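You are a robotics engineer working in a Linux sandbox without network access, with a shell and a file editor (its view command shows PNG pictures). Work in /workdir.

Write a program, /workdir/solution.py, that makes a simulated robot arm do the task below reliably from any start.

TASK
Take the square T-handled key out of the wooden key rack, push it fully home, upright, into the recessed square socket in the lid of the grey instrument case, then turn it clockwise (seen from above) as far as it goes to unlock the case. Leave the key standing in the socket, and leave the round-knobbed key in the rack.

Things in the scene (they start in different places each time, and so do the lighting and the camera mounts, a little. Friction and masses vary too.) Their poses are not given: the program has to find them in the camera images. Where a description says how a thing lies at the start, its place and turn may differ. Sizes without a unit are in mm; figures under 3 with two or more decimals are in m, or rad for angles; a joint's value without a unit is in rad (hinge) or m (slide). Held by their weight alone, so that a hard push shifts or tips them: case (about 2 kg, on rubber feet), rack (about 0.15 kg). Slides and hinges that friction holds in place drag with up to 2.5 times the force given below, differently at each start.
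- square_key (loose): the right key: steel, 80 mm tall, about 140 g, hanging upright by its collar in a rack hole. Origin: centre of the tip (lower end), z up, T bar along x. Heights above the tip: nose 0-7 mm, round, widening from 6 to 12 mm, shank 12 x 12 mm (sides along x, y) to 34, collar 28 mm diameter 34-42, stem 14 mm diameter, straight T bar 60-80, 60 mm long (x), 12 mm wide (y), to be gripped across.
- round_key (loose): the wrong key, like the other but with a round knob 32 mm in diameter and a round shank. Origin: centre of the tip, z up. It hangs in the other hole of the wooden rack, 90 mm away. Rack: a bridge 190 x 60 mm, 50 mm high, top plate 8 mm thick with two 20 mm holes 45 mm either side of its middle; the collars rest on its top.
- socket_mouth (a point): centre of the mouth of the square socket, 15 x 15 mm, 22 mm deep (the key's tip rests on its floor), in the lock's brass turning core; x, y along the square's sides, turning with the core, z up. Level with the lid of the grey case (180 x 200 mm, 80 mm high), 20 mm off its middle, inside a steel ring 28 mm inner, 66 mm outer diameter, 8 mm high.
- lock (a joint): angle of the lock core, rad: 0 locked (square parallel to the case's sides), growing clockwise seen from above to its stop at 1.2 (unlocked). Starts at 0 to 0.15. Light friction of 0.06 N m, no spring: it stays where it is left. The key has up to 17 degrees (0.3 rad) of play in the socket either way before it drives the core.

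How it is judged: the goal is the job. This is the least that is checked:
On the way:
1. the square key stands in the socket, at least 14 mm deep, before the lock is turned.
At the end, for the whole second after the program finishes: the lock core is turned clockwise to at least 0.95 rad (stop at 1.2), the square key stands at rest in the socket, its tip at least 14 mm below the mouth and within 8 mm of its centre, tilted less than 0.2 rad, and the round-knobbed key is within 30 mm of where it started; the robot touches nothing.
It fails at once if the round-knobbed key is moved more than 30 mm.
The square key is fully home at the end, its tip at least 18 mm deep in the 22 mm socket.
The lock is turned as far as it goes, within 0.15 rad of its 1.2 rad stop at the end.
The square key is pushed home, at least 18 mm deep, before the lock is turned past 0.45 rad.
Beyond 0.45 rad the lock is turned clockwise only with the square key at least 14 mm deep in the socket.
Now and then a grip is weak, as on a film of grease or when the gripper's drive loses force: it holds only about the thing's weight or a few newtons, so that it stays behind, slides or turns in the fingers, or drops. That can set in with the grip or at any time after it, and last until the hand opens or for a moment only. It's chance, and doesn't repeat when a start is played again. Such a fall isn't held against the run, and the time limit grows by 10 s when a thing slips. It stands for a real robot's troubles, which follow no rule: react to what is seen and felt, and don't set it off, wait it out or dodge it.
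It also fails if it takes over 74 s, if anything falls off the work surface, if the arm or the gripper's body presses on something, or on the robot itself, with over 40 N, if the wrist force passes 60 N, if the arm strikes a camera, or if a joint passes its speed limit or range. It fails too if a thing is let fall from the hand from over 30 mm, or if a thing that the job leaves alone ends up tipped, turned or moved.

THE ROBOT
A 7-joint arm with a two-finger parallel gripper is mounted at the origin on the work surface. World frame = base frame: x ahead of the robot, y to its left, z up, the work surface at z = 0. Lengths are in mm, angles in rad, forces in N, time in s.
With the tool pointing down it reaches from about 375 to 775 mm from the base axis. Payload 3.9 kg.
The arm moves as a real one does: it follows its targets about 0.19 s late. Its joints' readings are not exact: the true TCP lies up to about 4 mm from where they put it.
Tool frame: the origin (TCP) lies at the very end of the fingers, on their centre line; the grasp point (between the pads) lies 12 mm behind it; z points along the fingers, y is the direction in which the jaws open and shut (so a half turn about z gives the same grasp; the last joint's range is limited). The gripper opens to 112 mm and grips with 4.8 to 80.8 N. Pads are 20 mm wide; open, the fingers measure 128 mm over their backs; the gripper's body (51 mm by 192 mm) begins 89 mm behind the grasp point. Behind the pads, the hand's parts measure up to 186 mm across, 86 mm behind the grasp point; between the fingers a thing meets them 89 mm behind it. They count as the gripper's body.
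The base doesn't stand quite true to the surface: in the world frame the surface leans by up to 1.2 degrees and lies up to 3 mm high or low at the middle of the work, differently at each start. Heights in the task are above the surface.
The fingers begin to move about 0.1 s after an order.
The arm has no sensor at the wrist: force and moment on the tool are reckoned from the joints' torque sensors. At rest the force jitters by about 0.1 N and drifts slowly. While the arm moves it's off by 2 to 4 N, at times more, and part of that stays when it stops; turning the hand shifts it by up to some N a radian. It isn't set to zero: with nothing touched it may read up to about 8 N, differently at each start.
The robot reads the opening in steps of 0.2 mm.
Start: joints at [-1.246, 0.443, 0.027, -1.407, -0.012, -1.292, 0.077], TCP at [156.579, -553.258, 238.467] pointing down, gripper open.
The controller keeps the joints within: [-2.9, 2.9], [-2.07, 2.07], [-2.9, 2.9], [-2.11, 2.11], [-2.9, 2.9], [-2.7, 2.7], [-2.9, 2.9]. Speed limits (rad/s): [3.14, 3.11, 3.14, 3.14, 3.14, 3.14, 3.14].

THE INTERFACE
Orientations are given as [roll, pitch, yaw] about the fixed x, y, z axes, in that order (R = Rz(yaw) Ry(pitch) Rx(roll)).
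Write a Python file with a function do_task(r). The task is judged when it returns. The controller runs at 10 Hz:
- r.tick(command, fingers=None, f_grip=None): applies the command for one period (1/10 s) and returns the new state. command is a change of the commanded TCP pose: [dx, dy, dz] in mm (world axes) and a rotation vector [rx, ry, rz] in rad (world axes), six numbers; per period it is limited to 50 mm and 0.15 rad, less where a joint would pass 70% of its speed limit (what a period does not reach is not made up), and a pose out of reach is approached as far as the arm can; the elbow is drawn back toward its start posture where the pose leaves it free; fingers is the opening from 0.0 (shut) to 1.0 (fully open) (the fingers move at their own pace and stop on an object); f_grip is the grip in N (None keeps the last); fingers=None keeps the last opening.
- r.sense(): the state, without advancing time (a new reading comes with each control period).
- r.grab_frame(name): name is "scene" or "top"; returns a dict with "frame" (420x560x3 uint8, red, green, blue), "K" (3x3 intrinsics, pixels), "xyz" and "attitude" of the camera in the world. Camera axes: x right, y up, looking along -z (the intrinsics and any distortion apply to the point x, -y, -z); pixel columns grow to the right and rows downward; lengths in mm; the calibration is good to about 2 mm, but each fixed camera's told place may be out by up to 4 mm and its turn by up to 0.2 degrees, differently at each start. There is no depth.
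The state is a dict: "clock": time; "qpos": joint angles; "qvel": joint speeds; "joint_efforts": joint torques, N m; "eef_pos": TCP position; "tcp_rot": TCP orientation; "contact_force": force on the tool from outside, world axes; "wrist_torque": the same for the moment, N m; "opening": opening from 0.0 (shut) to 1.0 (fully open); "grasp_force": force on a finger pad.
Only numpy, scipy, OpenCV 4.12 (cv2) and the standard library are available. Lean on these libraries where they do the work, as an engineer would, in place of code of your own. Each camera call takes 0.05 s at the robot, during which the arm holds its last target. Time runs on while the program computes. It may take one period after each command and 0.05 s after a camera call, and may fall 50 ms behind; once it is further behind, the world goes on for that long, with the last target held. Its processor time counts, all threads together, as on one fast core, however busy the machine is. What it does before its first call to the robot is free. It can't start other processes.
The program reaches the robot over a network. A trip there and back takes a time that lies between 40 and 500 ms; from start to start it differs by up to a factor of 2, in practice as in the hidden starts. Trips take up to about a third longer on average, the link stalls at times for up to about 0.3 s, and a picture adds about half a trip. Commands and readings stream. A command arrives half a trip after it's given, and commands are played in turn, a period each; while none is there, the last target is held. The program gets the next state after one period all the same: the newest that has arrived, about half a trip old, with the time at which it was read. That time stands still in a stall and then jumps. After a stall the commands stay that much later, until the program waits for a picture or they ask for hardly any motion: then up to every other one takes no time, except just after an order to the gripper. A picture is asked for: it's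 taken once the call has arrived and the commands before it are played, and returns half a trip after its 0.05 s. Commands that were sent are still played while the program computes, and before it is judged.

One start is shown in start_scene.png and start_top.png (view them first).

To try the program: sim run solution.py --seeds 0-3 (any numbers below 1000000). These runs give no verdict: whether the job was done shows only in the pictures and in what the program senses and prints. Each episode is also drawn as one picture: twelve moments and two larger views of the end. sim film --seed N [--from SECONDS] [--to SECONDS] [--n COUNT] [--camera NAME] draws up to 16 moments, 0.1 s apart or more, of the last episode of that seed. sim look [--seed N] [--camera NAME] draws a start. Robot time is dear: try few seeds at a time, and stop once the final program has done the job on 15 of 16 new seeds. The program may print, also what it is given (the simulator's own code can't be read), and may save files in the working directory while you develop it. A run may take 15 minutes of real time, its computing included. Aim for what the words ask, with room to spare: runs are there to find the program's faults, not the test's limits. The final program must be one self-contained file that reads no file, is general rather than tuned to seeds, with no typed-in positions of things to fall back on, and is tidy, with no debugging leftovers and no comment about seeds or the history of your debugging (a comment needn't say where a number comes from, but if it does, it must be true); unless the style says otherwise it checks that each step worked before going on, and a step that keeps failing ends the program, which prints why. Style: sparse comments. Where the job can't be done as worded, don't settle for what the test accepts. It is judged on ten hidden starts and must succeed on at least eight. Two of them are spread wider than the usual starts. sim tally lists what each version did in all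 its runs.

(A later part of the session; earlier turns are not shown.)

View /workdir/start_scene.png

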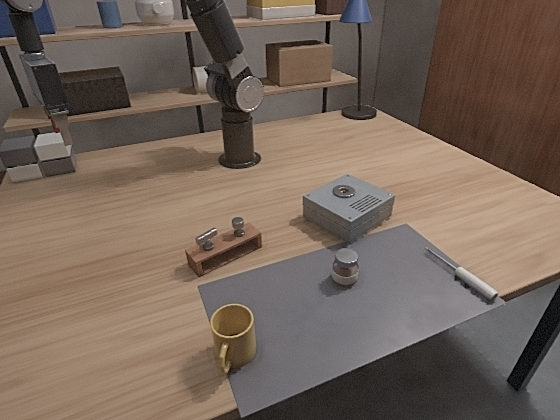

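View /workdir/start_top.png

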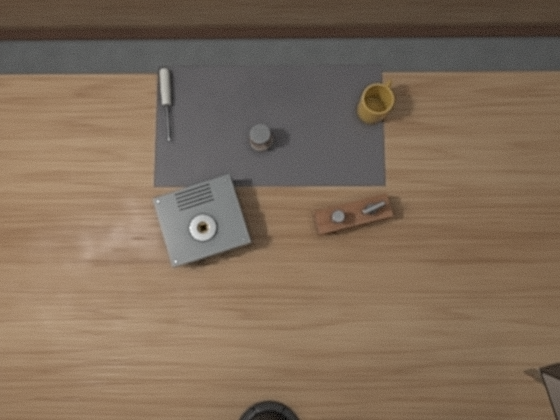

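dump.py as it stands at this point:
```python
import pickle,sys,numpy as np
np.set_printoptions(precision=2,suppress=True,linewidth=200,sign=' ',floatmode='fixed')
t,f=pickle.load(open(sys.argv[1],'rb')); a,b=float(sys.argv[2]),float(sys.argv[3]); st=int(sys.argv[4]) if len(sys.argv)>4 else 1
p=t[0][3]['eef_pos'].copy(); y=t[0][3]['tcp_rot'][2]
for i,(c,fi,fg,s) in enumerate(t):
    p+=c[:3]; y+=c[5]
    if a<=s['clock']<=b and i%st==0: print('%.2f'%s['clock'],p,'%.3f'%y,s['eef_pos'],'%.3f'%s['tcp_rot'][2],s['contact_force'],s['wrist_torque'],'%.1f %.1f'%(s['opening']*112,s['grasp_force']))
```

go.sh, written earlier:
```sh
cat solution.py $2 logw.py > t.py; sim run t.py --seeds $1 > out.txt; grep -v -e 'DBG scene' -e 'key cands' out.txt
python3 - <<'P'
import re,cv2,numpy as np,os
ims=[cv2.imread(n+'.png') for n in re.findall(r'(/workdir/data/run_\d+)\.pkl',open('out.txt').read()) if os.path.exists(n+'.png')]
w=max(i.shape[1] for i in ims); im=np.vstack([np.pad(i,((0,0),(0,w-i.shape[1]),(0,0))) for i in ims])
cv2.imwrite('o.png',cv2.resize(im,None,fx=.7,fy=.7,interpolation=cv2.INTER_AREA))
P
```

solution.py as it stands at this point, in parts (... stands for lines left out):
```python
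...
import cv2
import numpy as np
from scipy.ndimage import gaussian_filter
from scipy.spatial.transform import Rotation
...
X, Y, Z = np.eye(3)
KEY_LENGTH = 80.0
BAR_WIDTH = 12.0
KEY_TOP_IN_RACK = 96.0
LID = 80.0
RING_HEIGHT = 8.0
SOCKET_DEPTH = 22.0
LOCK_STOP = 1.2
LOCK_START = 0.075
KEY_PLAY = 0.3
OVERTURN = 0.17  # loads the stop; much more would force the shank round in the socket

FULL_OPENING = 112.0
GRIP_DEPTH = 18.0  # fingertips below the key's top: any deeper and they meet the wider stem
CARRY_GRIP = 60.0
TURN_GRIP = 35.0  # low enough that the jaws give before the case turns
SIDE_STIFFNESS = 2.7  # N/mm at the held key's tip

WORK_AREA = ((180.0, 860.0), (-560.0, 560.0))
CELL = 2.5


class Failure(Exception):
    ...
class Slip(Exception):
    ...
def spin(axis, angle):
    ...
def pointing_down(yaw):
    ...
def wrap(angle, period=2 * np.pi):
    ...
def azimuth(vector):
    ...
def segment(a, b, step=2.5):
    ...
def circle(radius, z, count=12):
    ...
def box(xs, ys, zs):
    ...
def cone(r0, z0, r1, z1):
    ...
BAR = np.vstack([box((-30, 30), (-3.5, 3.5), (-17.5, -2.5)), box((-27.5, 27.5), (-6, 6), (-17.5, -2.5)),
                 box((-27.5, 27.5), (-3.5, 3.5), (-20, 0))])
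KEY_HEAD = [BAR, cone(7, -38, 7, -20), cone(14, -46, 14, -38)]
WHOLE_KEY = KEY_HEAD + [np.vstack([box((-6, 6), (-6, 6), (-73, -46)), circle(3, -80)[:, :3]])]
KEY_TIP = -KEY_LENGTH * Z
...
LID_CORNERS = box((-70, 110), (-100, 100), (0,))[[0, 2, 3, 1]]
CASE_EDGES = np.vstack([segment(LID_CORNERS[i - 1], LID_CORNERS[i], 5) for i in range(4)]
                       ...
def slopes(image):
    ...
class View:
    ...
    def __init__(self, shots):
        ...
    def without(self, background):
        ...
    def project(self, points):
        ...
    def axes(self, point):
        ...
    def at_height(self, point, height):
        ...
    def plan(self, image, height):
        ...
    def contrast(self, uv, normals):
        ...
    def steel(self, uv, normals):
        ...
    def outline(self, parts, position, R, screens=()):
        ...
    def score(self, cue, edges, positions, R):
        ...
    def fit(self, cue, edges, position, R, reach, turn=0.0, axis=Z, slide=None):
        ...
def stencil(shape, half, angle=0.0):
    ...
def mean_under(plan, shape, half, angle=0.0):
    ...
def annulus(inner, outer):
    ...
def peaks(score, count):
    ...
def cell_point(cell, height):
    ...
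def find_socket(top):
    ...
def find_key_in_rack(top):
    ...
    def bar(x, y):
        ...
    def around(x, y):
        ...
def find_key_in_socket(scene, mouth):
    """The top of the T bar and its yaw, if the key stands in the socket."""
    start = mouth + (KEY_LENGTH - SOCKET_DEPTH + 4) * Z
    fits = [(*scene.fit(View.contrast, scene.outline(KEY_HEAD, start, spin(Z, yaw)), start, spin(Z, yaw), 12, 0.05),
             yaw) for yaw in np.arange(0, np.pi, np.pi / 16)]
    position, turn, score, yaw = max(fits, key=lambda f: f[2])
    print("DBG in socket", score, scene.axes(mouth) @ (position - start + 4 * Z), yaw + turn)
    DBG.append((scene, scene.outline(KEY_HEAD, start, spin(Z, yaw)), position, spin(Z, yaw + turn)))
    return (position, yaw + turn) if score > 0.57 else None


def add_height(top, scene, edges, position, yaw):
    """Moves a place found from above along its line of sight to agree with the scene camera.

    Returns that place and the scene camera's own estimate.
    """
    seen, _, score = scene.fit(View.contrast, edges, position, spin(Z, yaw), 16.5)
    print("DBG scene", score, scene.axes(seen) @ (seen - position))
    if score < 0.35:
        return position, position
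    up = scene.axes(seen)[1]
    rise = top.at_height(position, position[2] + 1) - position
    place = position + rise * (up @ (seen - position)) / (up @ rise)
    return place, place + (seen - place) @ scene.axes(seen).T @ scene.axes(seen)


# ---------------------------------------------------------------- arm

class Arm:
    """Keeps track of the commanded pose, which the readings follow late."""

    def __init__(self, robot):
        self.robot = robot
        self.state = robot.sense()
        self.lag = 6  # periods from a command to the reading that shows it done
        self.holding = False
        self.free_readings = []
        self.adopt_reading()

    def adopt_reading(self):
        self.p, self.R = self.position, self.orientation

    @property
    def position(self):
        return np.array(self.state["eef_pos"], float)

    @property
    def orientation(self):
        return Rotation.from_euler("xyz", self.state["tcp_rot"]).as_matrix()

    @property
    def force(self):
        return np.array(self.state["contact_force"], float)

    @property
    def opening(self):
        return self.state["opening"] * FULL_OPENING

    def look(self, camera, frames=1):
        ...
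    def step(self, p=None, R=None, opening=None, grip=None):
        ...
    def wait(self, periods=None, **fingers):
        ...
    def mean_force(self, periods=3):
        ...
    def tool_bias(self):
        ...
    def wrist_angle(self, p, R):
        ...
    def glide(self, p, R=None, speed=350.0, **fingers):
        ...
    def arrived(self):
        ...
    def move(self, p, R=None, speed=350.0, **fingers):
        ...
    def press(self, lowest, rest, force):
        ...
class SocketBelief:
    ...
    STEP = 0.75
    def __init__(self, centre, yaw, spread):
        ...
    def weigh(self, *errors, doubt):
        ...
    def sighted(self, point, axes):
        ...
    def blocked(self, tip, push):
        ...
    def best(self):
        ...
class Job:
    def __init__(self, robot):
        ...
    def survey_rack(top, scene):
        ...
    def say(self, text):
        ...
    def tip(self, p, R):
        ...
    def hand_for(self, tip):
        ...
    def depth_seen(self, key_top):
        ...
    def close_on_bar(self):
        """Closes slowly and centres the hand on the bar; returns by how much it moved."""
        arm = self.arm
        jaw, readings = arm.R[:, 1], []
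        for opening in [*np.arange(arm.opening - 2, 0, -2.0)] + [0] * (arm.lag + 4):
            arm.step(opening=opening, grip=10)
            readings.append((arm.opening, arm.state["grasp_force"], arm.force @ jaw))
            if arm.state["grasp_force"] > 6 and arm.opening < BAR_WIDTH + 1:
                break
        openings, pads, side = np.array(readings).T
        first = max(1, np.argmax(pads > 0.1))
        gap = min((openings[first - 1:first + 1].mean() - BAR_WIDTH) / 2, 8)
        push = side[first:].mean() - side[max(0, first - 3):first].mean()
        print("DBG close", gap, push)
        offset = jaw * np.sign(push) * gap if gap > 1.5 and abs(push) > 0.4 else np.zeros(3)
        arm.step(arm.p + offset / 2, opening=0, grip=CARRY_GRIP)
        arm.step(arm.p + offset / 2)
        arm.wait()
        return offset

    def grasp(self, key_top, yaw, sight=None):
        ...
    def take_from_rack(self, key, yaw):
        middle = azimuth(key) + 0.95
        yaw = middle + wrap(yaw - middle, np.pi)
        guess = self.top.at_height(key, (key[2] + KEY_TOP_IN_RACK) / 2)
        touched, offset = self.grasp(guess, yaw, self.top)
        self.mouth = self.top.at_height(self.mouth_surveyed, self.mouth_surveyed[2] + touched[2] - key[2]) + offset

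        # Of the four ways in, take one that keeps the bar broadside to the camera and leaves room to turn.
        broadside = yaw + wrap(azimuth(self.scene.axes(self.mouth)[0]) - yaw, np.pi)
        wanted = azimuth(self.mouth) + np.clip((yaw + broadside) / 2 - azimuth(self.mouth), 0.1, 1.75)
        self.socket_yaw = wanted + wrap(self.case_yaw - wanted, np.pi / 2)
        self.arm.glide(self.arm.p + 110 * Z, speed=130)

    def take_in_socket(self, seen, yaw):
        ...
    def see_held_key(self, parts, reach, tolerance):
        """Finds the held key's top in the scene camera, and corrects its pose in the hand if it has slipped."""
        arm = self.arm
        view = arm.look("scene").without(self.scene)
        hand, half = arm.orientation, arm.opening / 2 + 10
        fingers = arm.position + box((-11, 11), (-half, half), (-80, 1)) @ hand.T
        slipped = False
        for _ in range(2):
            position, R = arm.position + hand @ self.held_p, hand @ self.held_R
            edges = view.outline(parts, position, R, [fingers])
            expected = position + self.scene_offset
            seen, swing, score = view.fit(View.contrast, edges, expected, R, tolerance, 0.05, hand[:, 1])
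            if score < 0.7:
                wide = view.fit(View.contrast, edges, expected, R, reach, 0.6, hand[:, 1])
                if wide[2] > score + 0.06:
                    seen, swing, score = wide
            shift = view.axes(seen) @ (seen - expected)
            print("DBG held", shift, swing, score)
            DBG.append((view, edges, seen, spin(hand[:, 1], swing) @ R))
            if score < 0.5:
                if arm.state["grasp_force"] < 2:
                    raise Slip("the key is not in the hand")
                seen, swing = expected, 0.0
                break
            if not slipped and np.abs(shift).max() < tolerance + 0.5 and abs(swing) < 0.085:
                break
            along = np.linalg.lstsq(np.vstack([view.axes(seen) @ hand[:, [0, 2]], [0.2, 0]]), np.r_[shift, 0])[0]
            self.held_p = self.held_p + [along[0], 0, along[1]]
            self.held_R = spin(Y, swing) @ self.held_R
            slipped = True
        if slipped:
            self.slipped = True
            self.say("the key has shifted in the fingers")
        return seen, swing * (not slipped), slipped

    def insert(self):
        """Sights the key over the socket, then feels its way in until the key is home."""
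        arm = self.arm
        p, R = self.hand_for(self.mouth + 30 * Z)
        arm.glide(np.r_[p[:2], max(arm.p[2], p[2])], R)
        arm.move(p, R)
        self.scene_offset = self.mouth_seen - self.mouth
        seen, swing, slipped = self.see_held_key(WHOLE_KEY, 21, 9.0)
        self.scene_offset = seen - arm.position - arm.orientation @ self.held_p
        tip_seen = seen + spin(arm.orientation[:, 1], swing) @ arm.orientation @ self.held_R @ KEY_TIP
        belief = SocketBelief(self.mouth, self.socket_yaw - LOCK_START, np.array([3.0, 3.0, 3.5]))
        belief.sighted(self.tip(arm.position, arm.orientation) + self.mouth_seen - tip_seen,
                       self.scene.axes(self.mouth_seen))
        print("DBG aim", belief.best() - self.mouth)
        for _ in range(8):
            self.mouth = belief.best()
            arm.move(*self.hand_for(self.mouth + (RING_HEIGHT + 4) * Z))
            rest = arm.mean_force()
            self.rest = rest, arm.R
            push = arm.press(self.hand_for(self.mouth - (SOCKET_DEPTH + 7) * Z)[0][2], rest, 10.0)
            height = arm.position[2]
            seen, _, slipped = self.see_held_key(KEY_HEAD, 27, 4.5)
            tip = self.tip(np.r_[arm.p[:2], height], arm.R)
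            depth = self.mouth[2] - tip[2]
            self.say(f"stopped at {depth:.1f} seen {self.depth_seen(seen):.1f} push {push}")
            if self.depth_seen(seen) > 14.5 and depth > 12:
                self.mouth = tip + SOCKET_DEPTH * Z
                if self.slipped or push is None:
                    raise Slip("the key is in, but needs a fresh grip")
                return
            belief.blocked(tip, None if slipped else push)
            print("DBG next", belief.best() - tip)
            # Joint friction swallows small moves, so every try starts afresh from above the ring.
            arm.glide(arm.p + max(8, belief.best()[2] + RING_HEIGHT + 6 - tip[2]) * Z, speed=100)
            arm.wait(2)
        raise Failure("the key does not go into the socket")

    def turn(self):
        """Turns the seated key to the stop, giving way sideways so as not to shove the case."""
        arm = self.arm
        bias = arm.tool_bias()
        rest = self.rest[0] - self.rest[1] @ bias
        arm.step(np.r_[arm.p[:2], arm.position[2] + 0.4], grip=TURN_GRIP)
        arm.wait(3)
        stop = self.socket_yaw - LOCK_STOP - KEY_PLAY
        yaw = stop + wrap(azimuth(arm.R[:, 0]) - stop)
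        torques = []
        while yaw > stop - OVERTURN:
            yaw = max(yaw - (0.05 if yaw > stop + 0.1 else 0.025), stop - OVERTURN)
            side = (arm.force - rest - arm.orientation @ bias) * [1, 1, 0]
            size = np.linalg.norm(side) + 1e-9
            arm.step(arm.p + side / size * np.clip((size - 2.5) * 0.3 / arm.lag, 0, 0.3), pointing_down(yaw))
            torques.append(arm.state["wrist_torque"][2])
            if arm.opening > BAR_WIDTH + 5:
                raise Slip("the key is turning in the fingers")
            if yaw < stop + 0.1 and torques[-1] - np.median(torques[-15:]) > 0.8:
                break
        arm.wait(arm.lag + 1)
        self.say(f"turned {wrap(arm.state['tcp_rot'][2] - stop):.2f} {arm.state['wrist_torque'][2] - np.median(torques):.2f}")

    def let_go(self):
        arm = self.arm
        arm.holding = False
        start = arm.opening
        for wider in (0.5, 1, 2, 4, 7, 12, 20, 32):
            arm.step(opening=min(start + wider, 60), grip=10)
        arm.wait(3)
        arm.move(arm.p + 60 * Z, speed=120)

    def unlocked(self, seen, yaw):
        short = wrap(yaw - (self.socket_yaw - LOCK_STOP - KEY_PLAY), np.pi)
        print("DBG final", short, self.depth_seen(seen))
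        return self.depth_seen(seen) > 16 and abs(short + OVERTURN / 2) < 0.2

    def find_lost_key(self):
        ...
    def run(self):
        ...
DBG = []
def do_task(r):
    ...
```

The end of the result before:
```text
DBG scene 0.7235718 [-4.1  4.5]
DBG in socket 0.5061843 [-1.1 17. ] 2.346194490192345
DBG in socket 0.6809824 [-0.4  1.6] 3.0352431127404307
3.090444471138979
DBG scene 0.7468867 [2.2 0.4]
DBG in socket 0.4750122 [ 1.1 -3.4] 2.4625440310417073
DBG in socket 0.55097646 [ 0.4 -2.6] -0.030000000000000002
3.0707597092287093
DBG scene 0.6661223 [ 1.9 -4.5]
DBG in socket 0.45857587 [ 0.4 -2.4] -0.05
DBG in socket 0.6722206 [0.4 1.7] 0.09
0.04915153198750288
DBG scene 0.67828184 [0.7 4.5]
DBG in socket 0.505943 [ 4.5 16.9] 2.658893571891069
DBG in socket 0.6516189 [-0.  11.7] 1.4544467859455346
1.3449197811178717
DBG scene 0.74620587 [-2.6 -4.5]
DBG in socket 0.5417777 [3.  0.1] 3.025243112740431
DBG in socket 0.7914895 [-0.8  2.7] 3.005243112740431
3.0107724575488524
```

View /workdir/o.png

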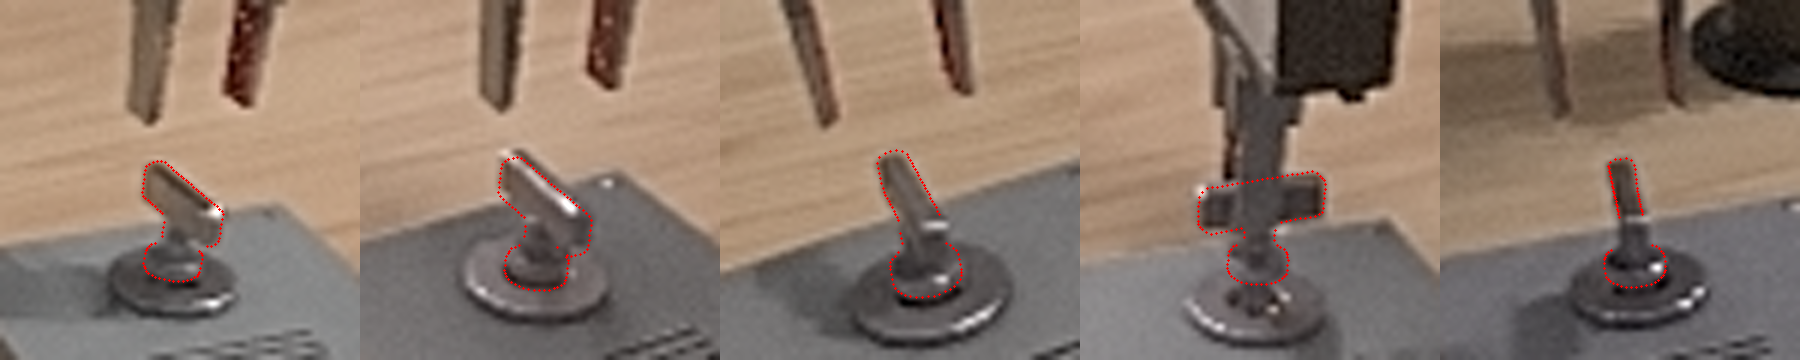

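```bash
cd /workdir; python3 - <<'E'
s=open('solution.py').read()
s=s.replace("if score > 0.57 else None","if score > 0.44 else None").replace("if score < 0.7:","if score < 0.65:").replace("            if score < 0.5:\n","            if score < 0.42:\n")
s=s.replace("arm.move(arm.p + 60 * Z, speed=120)","arm.move(arm.p + 75 * Z, speed=150)")
open('solution.py','w').write(s)
E
cat > injA.py <<'E'

_si=SocketBelief.__init__
def _init(self,centre,yaw,spread): _si(self,centre+np.array([-6.,3.,0]),yaw,spread)
SocketBelief.__init__=_init
SocketBelief.sighted=lambda *a:None
_ci=Job.take_from_rack; _n=[0]
def _take(self,*a):
    _n[0]+=1
    if _n[0]==1:
        g=self.arm.glide
        def glide(p,R=None,speed=350,**k):
            if speed==130:
                self.arm.glide=g; self.arm.step(opening=18); self.arm.wait(2); g(self.arm.p+25*Z); self.arm.wait(4); self.arm.step(opening=0)
            return g(p,R,speed,**k)
        self.arm.glide=glide
    return _ci(self,*a)
Job.take_from_rack=_take
E
bash go.sh 4; cp o.png o1.png; bash go.sh 7 injA.py
```

View /workdir/o.png

```text
seed 4: ran (30.46 s, 1.35 s of it while the program computed)
  peaks (forces smoothed over 0.04 s; joint_speed as a share of its limit): {'wrist_N': 36.06, 'joint_speed': 0.22}
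  printed:
    DBG [557.26 139.2   85.19] -0.15159265358979046 (array([ 654.93, -218.75,  100.03]), np.float64(1.5007963267948965)) 5
    DBG close 5.957823371989292 -0.02329695078200933
     11.6 s  key gripped [ 654.89 -218.72  100.2 ] [0. 0. 0.] 60
    DBG held [-1.5  3. ] 0.03 0.7977051
    DBG aim [ 0.53 -1.01 -2.58]
    DBG held [0.   0.37] -0.02 0.6466194
     21.2 s  stopped at 21.8 seen 21.6 push [ 1.2   4.97 11.91]
     26.3 s  turned -0.17 0.05
    DBG in socket 0.55409425 [ 1.13 -5.56] 2.905243112740431
    DBG final -0.15555321405446865 28.235764824907946
     28.9 s  the case is unlocked
    /workdir/data/run_7932148389.pkl 29.1083
seed 4 drawn, picture: /workdir/pics/film_11_4.png
1 run
seed 7: ran (57.76 s, 4.03 s of it while the program computed)
  peaks (forces smoothed over 0.04 s; joint_speed as a share of its limit): {'wrist_N': 33.09, 'joint_speed': 0.27}
  printed:
    DBG [ 584.97 -304.06   77.96] -0.07159265358979038 (array([474.14, 163.33, 102.5 ]), np.float64(1.1617304763960306)) 5
    DBG close 0.6892774308652987 -0.4202167222920079
     11.8 s  key gripped [474.25 163.61 101.09] [0. 0. 0.] 60
     13.3 s  the key left the fingers
    DBG in socket 0.0442756 [-2.62 -1.67] 1.0017477042468104
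    DBG close 0.7484745762711862 -1.2131839769361705
     31.4 s  key gripped [475.   163.74 101.05] [0. 0. 0.] 60
    DBG held [-1.87  1.13] 0.02 0.71361685
    DBG aim [-6.  3. -0.]
    DBG held [0. 0.] 0.02 0.68746126
     38.3 s  stopped at -1.6 seen -6.3 push [-1.24  1.59 14.05]
    DBG next [ 0.76  5.18 -0.13]
    DBG held [-0.75 -0.37] 0.03 0.6853085
     42.3 s  stopped at -1.0 seen -5.9 push [ 2.06 -3.66 11.65]
    DBG next [ 4.24 -8.24 -0.56]
    DBG held [-0.37  0.75] 0.02 0.59871024
     48.4 s  stopped at 22.4 seen 18.4 push [ 6.99  2.2  13.75]
     53.3 s  turned -0.17 0.02
    DBG in socket 0.6285735 [0.37 2.45] 3.0152431127404307
    DBG final -0.1255532140544684 18.900766286296914
     56.1 s  the case is unlocked
    /workdir/data/run_8010011348.pkl 56.4083
seed 7 drawn, picture: /workdir/pics/film_12_7.png
1 run
```

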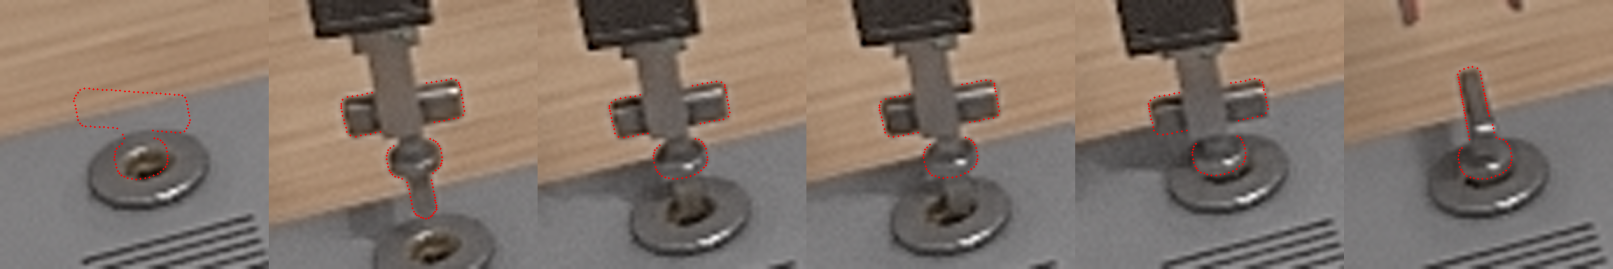

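```bash
cd /workdir; python3 dump.py data/run_7932148389.pkl 20.5 28 2; python3 - <<'E'
import pickle,glob,numpy as np
from scipy.spatial.transform import Rotation as Ro
np.set_printoptions(precision=1,suppress=True,linewidth=220,floatmode='fixed')
for n in sorted(glob.glob('data/run_*pkl'))[1:]:
    t,f=pickle.load(open(n,'rb')); i=next(i for i,x in enumerate(t) if x[2]==60); S=[x[3] for x in t[i-12:i+3]]
    R=Ro.from_euler('xyz',S[0]['tcp_rot']).as_matrix(); F=np.array([s['contact_force']@R[:,1] for s in S]); T=np.array([-s['wrist_torque']@R[:,0]/.21 for s in S])
    print(n);print(' op',np.array([s['opening']*112 for s in S]));print(' pad',np.array([s['grasp_force'] for s in S]));print(' F',F-F[2]);print(' T',T-T[2])
E
cp o1.png o.png
```

View /workdir/data/run_7932148389.png

```text
20.59 [ 557.89  137.84  120.93] 1.344 [ 557.89  137.99  124.23] 1.344 [ 4.71  5.54  0.23] [ 1.20 -0.79  0.26] 11.6 59.7
20.78 [ 557.89  137.84  119.33] 1.344 [ 558.10  137.95  123.43] 1.344 [ 1.94  5.67  9.16] [ 1.30 -0.09  0.23] 11.6 59.7
20.99 [ 557.89  137.84  122.99] 1.344 [ 558.53  137.79  123.02] 1.344 [-0.22  5.67 20.07] [ 1.31  0.39  0.21] 11.6 59.9
21.79 [ 557.89  137.84  123.64] 1.344 [ 558.80  137.55  122.92] 1.344 [  4.73   4.30  11.67] [ 1.02 -1.18  0.13] 11.8 35.0
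22.01 [ 557.89  137.84  123.64] 1.344 [ 558.83  137.56  122.93] 1.344 [  4.94   5.12  11.84] [ 1.09 -1.18  0.13] 11.8 35.0
22.21 [ 558.19  138.15  123.64] 1.244 [ 558.82  137.50  122.95] 1.344 [  5.34   5.65  11.33] [ 1.27 -1.23  0.15] 11.8 35.0
22.41 [ 558.59  138.53  123.64] 1.144 [ 558.08  137.47  123.16] 1.293 [ 7.83  6.27  4.25] [ 1.31 -1.85  0.22] 11.8 35.0
22.58 [ 559.01  138.90  123.64] 1.044 [ 558.31  137.77  123.12] 1.215 [ 4.68  3.77  7.47] [ 0.95 -0.90  0.22] 11.8 35.0
22.80 [ 559.27  139.14  123.64] 0.944 [ 558.60  138.27  123.08] 1.108 [ 3.76  4.61  7.54] [ 1.11 -0.65  0.24] 11.8 35.0
23.01 [ 559.51  139.42  123.64] 0.844 [ 558.30  138.59  123.05] 1.004 [ 3.08  4.26  9.03] [ 1.06 -0.38  0.31] 11.8 35.0
23.20 [ 559.63  139.69  123.64] 0.744 [ 557.98  138.90  123.02] 0.909 [  0.46   3.09  11.57] [ 0.83  0.18  0.23] 11.8 35.0
23.38 [ 559.58  139.88  123.64] 0.644 [ 557.69  139.21  123.03] 0.817 [-1.38  2.25 10.88] [ 0.80  0.56  0.20] 11.8 35.0
23.61 [ 559.54  140.08  123.64] 0.544 [ 557.33  139.63  123.00] 0.705 [-1.15  3.58 10.69] [ 1.11  0.62  0.27] 11.8 35.1
23.80 [ 559.39  140.38  123.64] 0.444 [ 557.06  140.04  122.99] 0.609 [-2.24  2.63 12.29] [ 0.97  0.85  0.27] 11.8 35.1
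24.01 [ 559.23  140.77  123.64] 0.344 [ 556.84  140.58  123.00] 0.505 [-3.93  5.09 13.10] [ 1.38  1.15  0.15] 11.8 35.1
24.21 [ 558.97  141.28  123.64] 0.244 [ 556.66  141.30  123.01] 0.405 [-3.18  3.95 13.10] [ 1.30  1.04  0.24] 11.8 35.1
24.41 [ 558.80  141.79  123.64] 0.144 [ 556.44  141.82  122.97] 0.305 [-2.81  5.51 13.06] [ 1.52  0.99  0.21] 11.8 35.1
24.61 [ 558.65  142.38  123.64] 0.044 [ 556.25  142.31  122.97] 0.205 [-2.51  5.30 12.26] [ 1.51  0.90  0.23] 11.8 35.1
24.82 [ 558.54  142.97  123.64] -0.031 [ 556.15  142.91  123.02] 0.101 [-2.88  4.43 11.74] [ 1.39  0.94  0.24] 11.8 35.1
25.01 [ 558.41  143.53  123.64] -0.081 [ 556.04  143.35  122.99] 0.014 [-5.11  4.11 12.77] [ 1.30  1.31  0.16] 11.8 35.1
25.21 [ 558.24  144.05  123.64] -0.131 [ 556.02  143.66  122.99] -0.048 [-3.13  4.82 11.64] [ 1.44  0.94  0.20] 11.8 35.0
25.42 [ 558.12  144.64  123.64] -0.181 [ 556.04  143.74  123.00] -0.103 [-3.92  5.84 12.03] [ 1.82  1.02  0.24] 11.8 35.1
25.60 [ 558.03  145.23  123.64] -0.231 [ 556.01  143.86  122.96] -0.150 [-3.13  7.82 10.78] [ 2.35  0.80  0.28] 11.8 35.2
25.81 [ 558.01  145.53  123.64] -0.251 [ 555.98  144.38  122.92] -0.202 [-2.74  6.60 14.82] [ 1.96  0.82  0.34] 11.8 35.2
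25.98 [ 558.01  145.53  123.64] -0.251 [ 555.91  144.96  122.82] -0.239 [-3.13  4.47 19.70] [ 1.28  0.95  0.31] 11.8 35.1
26.19 [ 558.01  145.53  123.64] -0.251 [ 556.06  145.68  122.54] -0.247 [-5.31  1.07 37.19] [ 0.30  1.54  0.27] 11.8 35.1
26.41 [ 558.01  145.53  123.64] -0.251 [ 556.39  145.87  122.69] -0.248 [-8.05 -0.80 28.03] [-0.19  2.16  0.24] 11.8 35.0
26.61 [ 558.01  145.53  123.64] -0.251 [ 556.79  145.69  121.33] -0.249 [ 0.27 -0.61 14.99] [-0.11  0.01  0.19] 12.1 10.0
26.80 [ 558.01  145.53  123.64] -0.251 [ 555.88  145.80  119.52] -0.250 [ 0.83  0.52  1.44] [ 0.10 -0.20 -0.02] 13.5 1.3
26.99 [ 558.01  145.53  123.64] -0.251 [ 556.09  145.91  121.08] -0.250 [-0.35 -0.03 -0.46] [ 0.01 -0.00 -0.00] 17.5 0.0
27.22 [ 558.01  145.53  123.64] -0.251 [ 557.61  145.43  123.47] -0.251 [ 0.61  0.26  1.02] [ 0.03 -0.04 -0.00] 28.4 0.0
27.41 [ 558.01  145.53  123.64] -0.251 [ 557.83  145.36  123.86] -0.251 [ 0.73  0.37  1.55] [ 0.03 -0.03 -0.01] 42.6 0.0
27.61 [ 558.01  145.53  146.14] -0.251 [ 557.90  145.43  123.97] -0.251 [ 0.42  0.27  1.14] [ 0.02 -0.02 -0.00] 43.8 0.0
27.81 [ 558.01  145.53  176.14] -0.251 [ 555.89  144.77  130.64] -0.251 [-0.06 -1.52 -1.45] [-0.20 -0.05  0.09] 43.8 0.0
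data/run_6934430895.pkl
 op [32.7 30.8 28.4 26.5 24.6 22.5 20.6 18.7 16.6 14.4 12.8 12.1 12.1 11.6 11.6]
 pad [ 0.0  0.0  0.0  0.0  0.0  0.0  0.0  0.3  0.5  0.5  0.6  9.9  9.9 59.9 59.9]
 F [ 1.2  0.6  0.0 -0.1  0.2  0.5  0.5  1.2  1.7  1.8  1.3  2.3  2.5  2.3  0.7]
 T [ 0.3  0.2  0.0 -0.0  0.0  0.1  0.1  0.7  1.2  1.3  0.7  1.4  1.4  1.3 -0.4]
data/run_6950775596.pkl
 op [33.6 32.0 30.3 27.5 26.0 23.4 21.5 19.4 18.0 15.6 13.7 11.8 11.8 11.8 11.8]
 pad [ 0.0  0.0  0.0  0.0  0.0  0.0  0.0  0.0  0.0  0.0  0.2 10.0 10.0 12.1 33.7]
 F [ 0.2  0.5  0.0 -0.2 -0.9 -0.9 -1.0 -1.1 -0.8 -0.6 -0.6 -0.1 -1.3 -1.2 -1.4]
 T [-0.1  0.2  0.0 -0.3 -0.6 -0.7 -0.7 -0.7 -0.5 -0.4 -0.5  0.0 -1.1 -0.9 -1.3]
data/run_7132437424.pkl
 op [33.6 31.3 29.1 27.2 25.3 23.4 21.5 20.1 17.8 15.2 13.5 12.5 11.8 12.1 12.1]
 pad [0.0 0.0 0.0 0.0 0.0 0.0 0.0 0.5 0.5 0.4 1.4 9.8 6.0 3.2 3.1]
 F [ 0.6  0.4  0.0 -0.2  0.4  0.6  0.7 -0.6 -0.4  0.4  0.7 -1.1 -1.2  0.2 -0.2]
 T [ 0.2  0.3  0.0  0.2  0.1  0.3  0.2 -1.0 -1.3 -0.7 -0.4 -2.4 -2.5 -1.5 -1.6]
data/run_7753265003.pkl
 op [32.4 30.3 28.4 26.5 24.9 22.7 20.6 19.2 16.3 14.7 12.5 11.8 11.8 11.8 11.8]
 pad [ 0.0  0.0  0.0  0.0  0.0  0.0  0.0  0.0  0.0  0.0  0.2 10.0 10.0 10.0 10.0]
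 F [-0.7 -0.4  0.0  0.2  0.3  0.2  0.4  0.4  0.5  0.5  0.9 -0.6 -0.3 -0.5 -0.5]
 T [-0.2 -0.1  0.0  0.3  0.4  0.4  0.4  0.4  0.5  0.5  0.9 -0.5 -0.5 -0.7 -0.7]
data/run_7754250600.pkl
 op [32.4 30.5 28.4 26.5 24.6 22.5 20.4 18.5 16.3 14.4 13.7 11.8 11.8 11.6 11.6]
 pad [ 0.0  0.0  0.0  0.0  0.0  0.0  0.0  0.0  0.2  0.4  0.4 10.0 10.0 60.0 60.0]
 F [ 0.3  0.6  0.0 -0.7 -0.7 -0.8 -0.5 -0.6 -1.2 -1.5 -1.5 -0.7 -0.8 -0.7 -0.7]
 T [ 0.1  0.1  0.0 -0.3 -0.3 -0.3 -0.2 -0.3 -0.7 -1.2 -1.2 -0.3 -0.4 -0.3 -0.3]
data/run_7770081369.pkl
 op [34.3 32.0 30.3 28.2 26.0 24.2 21.8 20.1 18.0 16.3 14.2 12.5 12.5 12.5 12.5]
 pad [0.0 0.0 0.0 0.0 0.0 0.0 0.2 0.5 0.6 0.6 0.7 9.8 9.8 9.8 9.8]
 F [ 0.3 -0.0  0.0 -0.2 -0.1 -0.3  0.7  1.6  2.3  2.0  2.5  3.4  3.2  3.2  3.3]
 T [ 0.2  0.3  0.0 -0.0  0.0 -0.1  0.5  1.4  2.1  1.9  2.2  3.4  3.1  3.1  3.2]
data/run_7771916919.pkl
 op [33.2 31.3 29.4 28.4 25.6 23.2 21.5 19.2 17.3 15.2 13.3 11.8 11.8 11.8 11.6]
 pad [ 0.0  0.0  0.0  0.0  0.0  0.0  0.0  0.0  0.0  0.0  0.0 10.0 10.0 10.0 60.0]
 F [-0.1  0.3  0.0 -0.1 -0.1  0.0 -0.1 -0.0 -0.0 -0.0  0.2 -0.2 -0.3 -0.6 -0.8]
 T [ 0.0  0.3  0.0  0.1  0.1  0.2 -0.3 -0.2 -0.2 -0.1  0.1  0.0 -0.2 -0.4 -0.9]
data/run_7932148389.pkl
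 op [33.2 30.8 28.9 27.0 24.9 23.0 21.3 18.9 16.8 14.9 13.5 12.5 12.5 12.5 11.6]
 pad [ 0.0  0.0  0.0  0.0  0.0  0.3  0.5  0.6  0.6  0.6  3.3  9.8  9.8  9.8 59.7]
 F [-1.0 -0.8  0.0 -0.9 -1.2 -1.0 -1.0 -0.7 -0.9 -0.9 -0.4 -0.5 -0.4 -0.3 -4.0]
 T [-0.5 -0.4  0.0 -0.7 -0.9 -0.5 -0.3  0.0 -0.1 -0.2 -0.0  0.7  0.6  0.6 -2.4]
data/run_8010011348.pkl
 op [32.4 30.5 28.7 26.5 24.6 22.7 20.6 18.7 16.3 14.4 12.3 11.8 11.8 11.6 11.6]
 pad [ 0.0  0.0  0.0  0.0  0.0  0.0  0.0  0.0  0.0  0.0  0.4 10.0 10.0 60.0 60.0]
 F [ 1.0  0.5  0.0  0.3  0.1  0.1  0.4  0.3  0.3  0.3 -0.3  0.1  0.1  0.9  0.9]
 T [ 0.2  0.0  0.0  0.2  0.0  0.1  0.2  0.1  0.1  0.2 -0.7 -0.4 -0.3  0.3  0.3]
```

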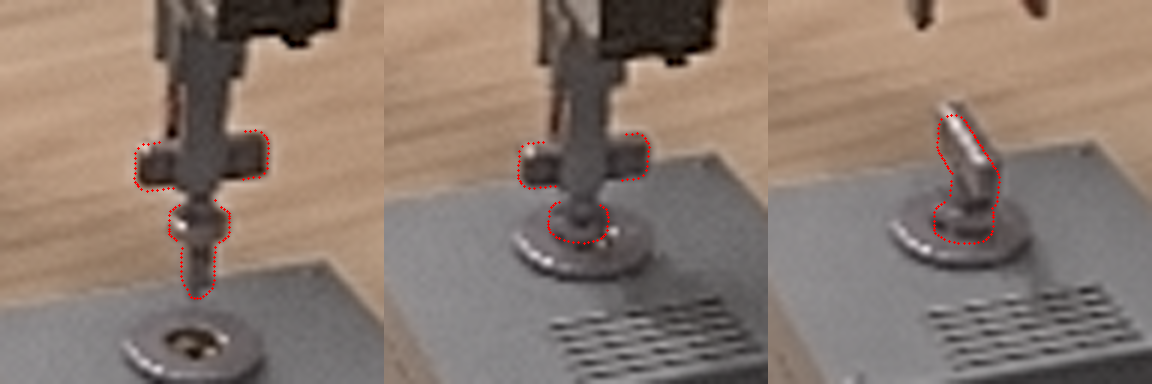

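```bash
cd /workdir; python3 dump.py data/run_7132437424.pkl 12.3 14.2 | cut -c1-6,105-; python3 - <<'E'
s=open('solution.py').read()
s=s.replace("TURN_GRIP = 35.0","TURN_GRIP = 28.0")
s=s.replace('arm.state["grasp_force"], arm.force @ jaw))','arm.state["grasp_force"], -arm.torque @ arm.R[:, 0]))')
s=s.replace("openings, pads, side = np","openings, pads, moments = np")
s=s.replace("push = side[first:].mean() - side[max(0, first - 3):first].mean()","push = moments[first:].mean() - moments[max(0, first - 2):first].mean()")
s=s.replace("abs(push) > 0.4 else","abs(push) > 0.1 else")
s=s.replace('''    @property
    def opening(self):''','''    @property
    def torque(self):
        return np.array(self.state["wrist_torque"], float)

    @property
    def opening(self):''')
s=s.replace("touched[2] - key[2]) + offset","touched[2] - key[2])\n        self.mouth += 0.6 * offset")
s=s.replace("if self.depth_seen(seen) > 14.5 and depth > 12:","if (depth + self.depth_seen(seen)) / 2 > 14.5:")
s=s.replace("self.depth_seen(seen) > 16 and","self.depth_seen(seen) > 15 and")
a=s.index("        torques = []\n"); b=s.index("    def let_go")
s=s[:a]+'''        torques, ceiling = [], arm.p[2] + 2
        for _ in range(80):
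            yaw = max(yaw - (0.05 if yaw > stop + 0.1 else 0.025), stop - OVERTURN)
            load = arm.force - rest - arm.orientation @ bias
            side = np.linalg.norm(load[:2]) + 1e-9
            give = load[:2] / side * np.clip((side - 2.5) * 0.3 / arm.lag, 0, 0.3)
            arm.step(np.r_[arm.p[:2] + give, min(arm.p[2] + 0.3 * (load[2] > 18), ceiling)], pointing_down(yaw))
            torques.append(arm.torque[2])
            if arm.opening > BAR_WIDTH + 5:
                raise Slip("the key is turning in the fingers")
            to_go = wrap(azimuth(arm.orientation[:, 0]) - stop)
            if to_go < 0.02 - OVERTURN or (to_go < 0.1 and torques[-1] - np.median(torques[-15:]) > 0.8):
                break
        self.say(f"turned {to_go:.2f} {torques[-1] - np.median(torques):.2f} {load} {arm.opening}")

'''+s[b:]
open('solution.py','w').write(s)
E
bash go.sh 8-13
```

View /workdir/o.png

```text
12.30 0.04] 13.5 1.4
12.41 0.03] 12.5 9.8
12.50 0.05] 11.8 6.0
12.57 0.03] 12.1 3.2
12.68 0.05] 12.1 3.1
12.80 0.05] 12.1 3.1
12.90 0.06] 12.1 3.1
12.97 0.04] 12.1 3.1
13.07 0.01] 11.6 60.0
13.20 0.03] 11.6 60.0
13.31 0.01] 11.6 60.0
13.38 0.08] 11.6 60.0
13.47 0.06] 11.6 60.0
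13.58 0.00] 11.6 60.0
13.71 0.04] 11.6 60.0
13.80 0.05] 11.6 60.0
13.91 0.02] 11.6 60.0
13.99 0.05] 11.6 60.0
14.12 0.05] 11.6 60.0
14.18 0.06] 11.6 60.0
seed 8: ran (42.47 s, 2.28 s of it while the program computed)
  peaks (forces smoothed over 0.04 s; joint_speed as a share of its limit): {'wrist_N': 37.9, 'joint_speed': 0.23}
  printed:
    DBG [404.39 353.96  73.14] 0.2684073464102099 (array([ 583.37, -252.71,   91.91]), np.float64(1.5707963267948966)) 5
    DBG close 2.7611775200713637 0.10852749347473531
     12.8 s  key gripped [ 582.68 -251.55   97.58] [2.76 0.   0.  ] 60
    DBG held [ 3.38 -1.87] -0.04 0.58851695
    DBG aim [-1.4  -0.29  2.05]
    DBG held [-1.86 28.49] 0.37 0.6211956
    DBG held [0. 6.] -0.02 0.69972295
     24.5 s  the key has shifted in the fingers
     24.5 s  stopped at -21.2 seen -15.7 push [-3.95 -3.01 13.08]
    DBG next [  7.29 -26.3  -17.38]
    DBG held [0.37 6.  ] 0.09 0.66380405
    DBG held [3.74 6.  ] -0.08 0.73670214
     31.2 s  the key has shifted in the fingers
     31.2 s  stopped at -21.6 seen -25.6 push None
    DBG next [ 10.46 -13.97 -15.91]
    DBG held [-1.88 -1.87] 0.09 0.7831628
    DBG held [1.12 1.5 ] -0.04 0.7711966
     35.2 s  the key has shifted in the fingers
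     35.2 s  stopped at -11.7 seen -14.9 push [-0.58  0.6  13.3 ]
    DBG next [-13.7   -0.43 -11.38]
    Stopped: the arm does not get to [407. 320. 120.]
    /workdir/data/run_8145408429.pkl 41.0
seed 9: ran (29.84 s, 1.4 s of it while the program computed)
  peaks (forces smoothed over 0.04 s; joint_speed as a share of its limit): {'wrist_N': 29.37, 'joint_speed': 0.42}
  printed:
    DBG [ 521.17 -189.53   84.18] 0.2684073464102099 (array([520.58, 128.34,  98.16]), np.float64(1.0171975511965976)) 5
    DBG close 4.0635147190008905 -0.26723152775819853
     11.4 s  key gripped [520.75 128.63  95.96] [-3.46  2.14 -0.  ] 60
    DBG held [-1.87  0.75] -0.01 0.772378
    DBG aim [ 0.36  2.21 -0.56]
    DBG held [0.   0.37] 0.0 0.66297466
     20.8 s  stopped at 21.7 seen 21.4 push [-3.11  1.67 10.03]
     25.3 s  turned -0.15 0.31 [ 1.28 -4.76  0.13] 11.839429081177519
    DBG in socket 0.65025246 [-0.   -2.64] 0.09
    DBG final -0.2492036732051066 24.94032982326563
     28.1 s  the case is unlocked
    /workdir/data/run_8131597897.pkl 28.4833
seed 10: ran (31.6 s, 1.26 s of it while the program computed)
  peaks (forces smoothed over 0.04 s; joint_speed as a share of its limit): {'wrist_N': 31.93, 'joint_speed': 0.26}
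  printed:
    DBG [540.25 214.44  83.6 ] -0.11159265358979041 (array([ 471.76, -324.35,   95.58]), np.float64(1.4262634015954636)) 5
    DBG close 2.7019803746654762 0.06526980798537577
     12.2 s  key gripped [ 471.73 -323.77   98.  ] [0. 0. 0.] 60
    DBG held [-1.5  0. ] 0.03 0.78094923
    DBG aim [-0.12 -0.64 -0.35]
    DBG held [ 1.5  -0.75] -0.04 0.71787786
     22.6 s  stopped at 22.7 seen 24.2 push [-3.65  3.   10.03]
     27.2 s  turned -0.16 -0.36 [-3.41  5.32 14.02] 11.839429081177519
    DBG in socket 0.6253138 [ 0.38 -1.37] 2.935243112740431
    DBG final -0.16555321405446843 23.44551737450646
     30.0 s  the case is unlocked
    /workdir/data/run_8135468775.pkl 30.1667
seed 11: ran (51.33 s, 2.57 s of it while the program computed)
  peaks (forces smoothed over 0.04 s; joint_speed as a share of its limit): {'wrist_N': 34.29, 'joint_speed': 0.24}
  printed:
    DBG [415.09 304.88  71.69] -0.1815926535897905 (array([ 502.16, -257.96,   95.58]), np.float64(1.4062634015954636)) 5
    DBG close 6.372203389830506 0.20910274646047639
     13.6 s  poor grip: 11.8 mm, 6 N
    DBG close 6.845780553077608 0.24466549291941636
     32.0 s  key gripped [ 502.52 -257.93   95.74] [ 6.72 -1.32  0.  ] 60
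    DBG held [ 2.63 -0.75] 0.0 0.7974357
    DBG aim [-1.28 -1.85  0.67]
    DBG held [-0.    0.37] -0.04 0.66361725
     42.3 s  stopped at 20.7 seen 20.8 push [-1.27 -0.63 11.12]
     46.9 s  turned -0.16 0.18 [ 0.42  8.23 11.06] 11.839429081177519
    DBG in socket 0.56007636 [0.75 1.68] 2.855243112740431
    DBG final -0.17555321405446822 20.067924718552206
     49.8 s  the case is unlocked
    /workdir/data/run_8156417771.pkl 49.95
seed 12: ran (29.59 s, 1.54 s of it while the program computed)
  peaks (forces smoothed over 0.04 s; joint_speed as a share of its limit): {'wrist_N': 26.27, 'joint_speed': 0.24}
  printed:
    DBG [ 423.31 -243.34   75.17] -0.09159265358979042 (array([583.83,  88.03,  85.7 ]), np.float64(1.2217304763960306)) 5
    DBG close 1.932417484388937 -0.10719950043511617
     11.0 s  key gripped [581.96  86.96  97.87] [-1.82  0.66 -0.  ] 60
    DBG held [4.48 7.51] -0.01 0.5935957
    DBG aim [ 2.42 -3.52 -5.58]
    DBG held [0. 0.] 0.0 0.55521053
     20.6 s  stopped at 21.3 seen 20.4 push [ 0.23  1.21 12.4 ]
     25.3 s  turned -0.16 0.57 [0.74 3.71 7.99] 11.839429081177519
    DBG in socket 0.50293654 [0.37 2.21] 3.005243112740431
    DBG final -0.11555321405446861 19.307500313117764
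     27.9 s  the case is unlocked
    /workdir/data/run_8170044911.pkl 28.2417
seed 13: ran (30.91 s, 1.65 s of it while the program computed)
  peaks (forces smoothed over 0.04 s; joint_speed as a share of its limit): {'wrist_N': 31.09, 'joint_speed': 0.32}
  printed:
    DBG [ 479.98 -157.16   80.86] -0.041592653589790377 (array([460.98, 253.93,  98.71]), np.float64(0.9971975511965976)) 5
    DBG close 1.932417484388937 -0.22225850841541625
     12.1 s  key gripped [460.97 253.54 100.22] [-1.62  1.05 -0.  ] 60
    DBG held [-1.87  2.63] -0.01 0.7559739
    DBG aim [ 1.05  2.07 -2.04]
    DBG held [ 0.   -0.37] -0.01 0.7426014
     22.0 s  stopped at 20.5 seen 21.1 push [-3.07  0.54 10.81]
     26.6 s  turned -0.16 -0.22 [ 2.13 -1.77 -4.71] 11.839429081177519
    DBG in socket 0.7146133 [-0.75  1.9 ] 2.985243112740431
    DBG final -0.1855532140544689 19.713594411830947
     29.4 s  the case is unlocked
    /workdir/data/run_8175845375.pkl 29.55
seed 8 drawn, picture: /workdir/pics/film_18_8.png
seed 9 drawn, picture: /workdir/pics/film_18_9.png
seed 10 drawn, picture: /workdir/pics/film_18_10.png
seed 11 drawn, picture: /workdir/pics/film_18_11.png
seed 12 drawn, picture: /workdir/pics/film_18_12.png
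seed 13 drawn, picture: /workdir/pics/film_18_13.png
6 run
```

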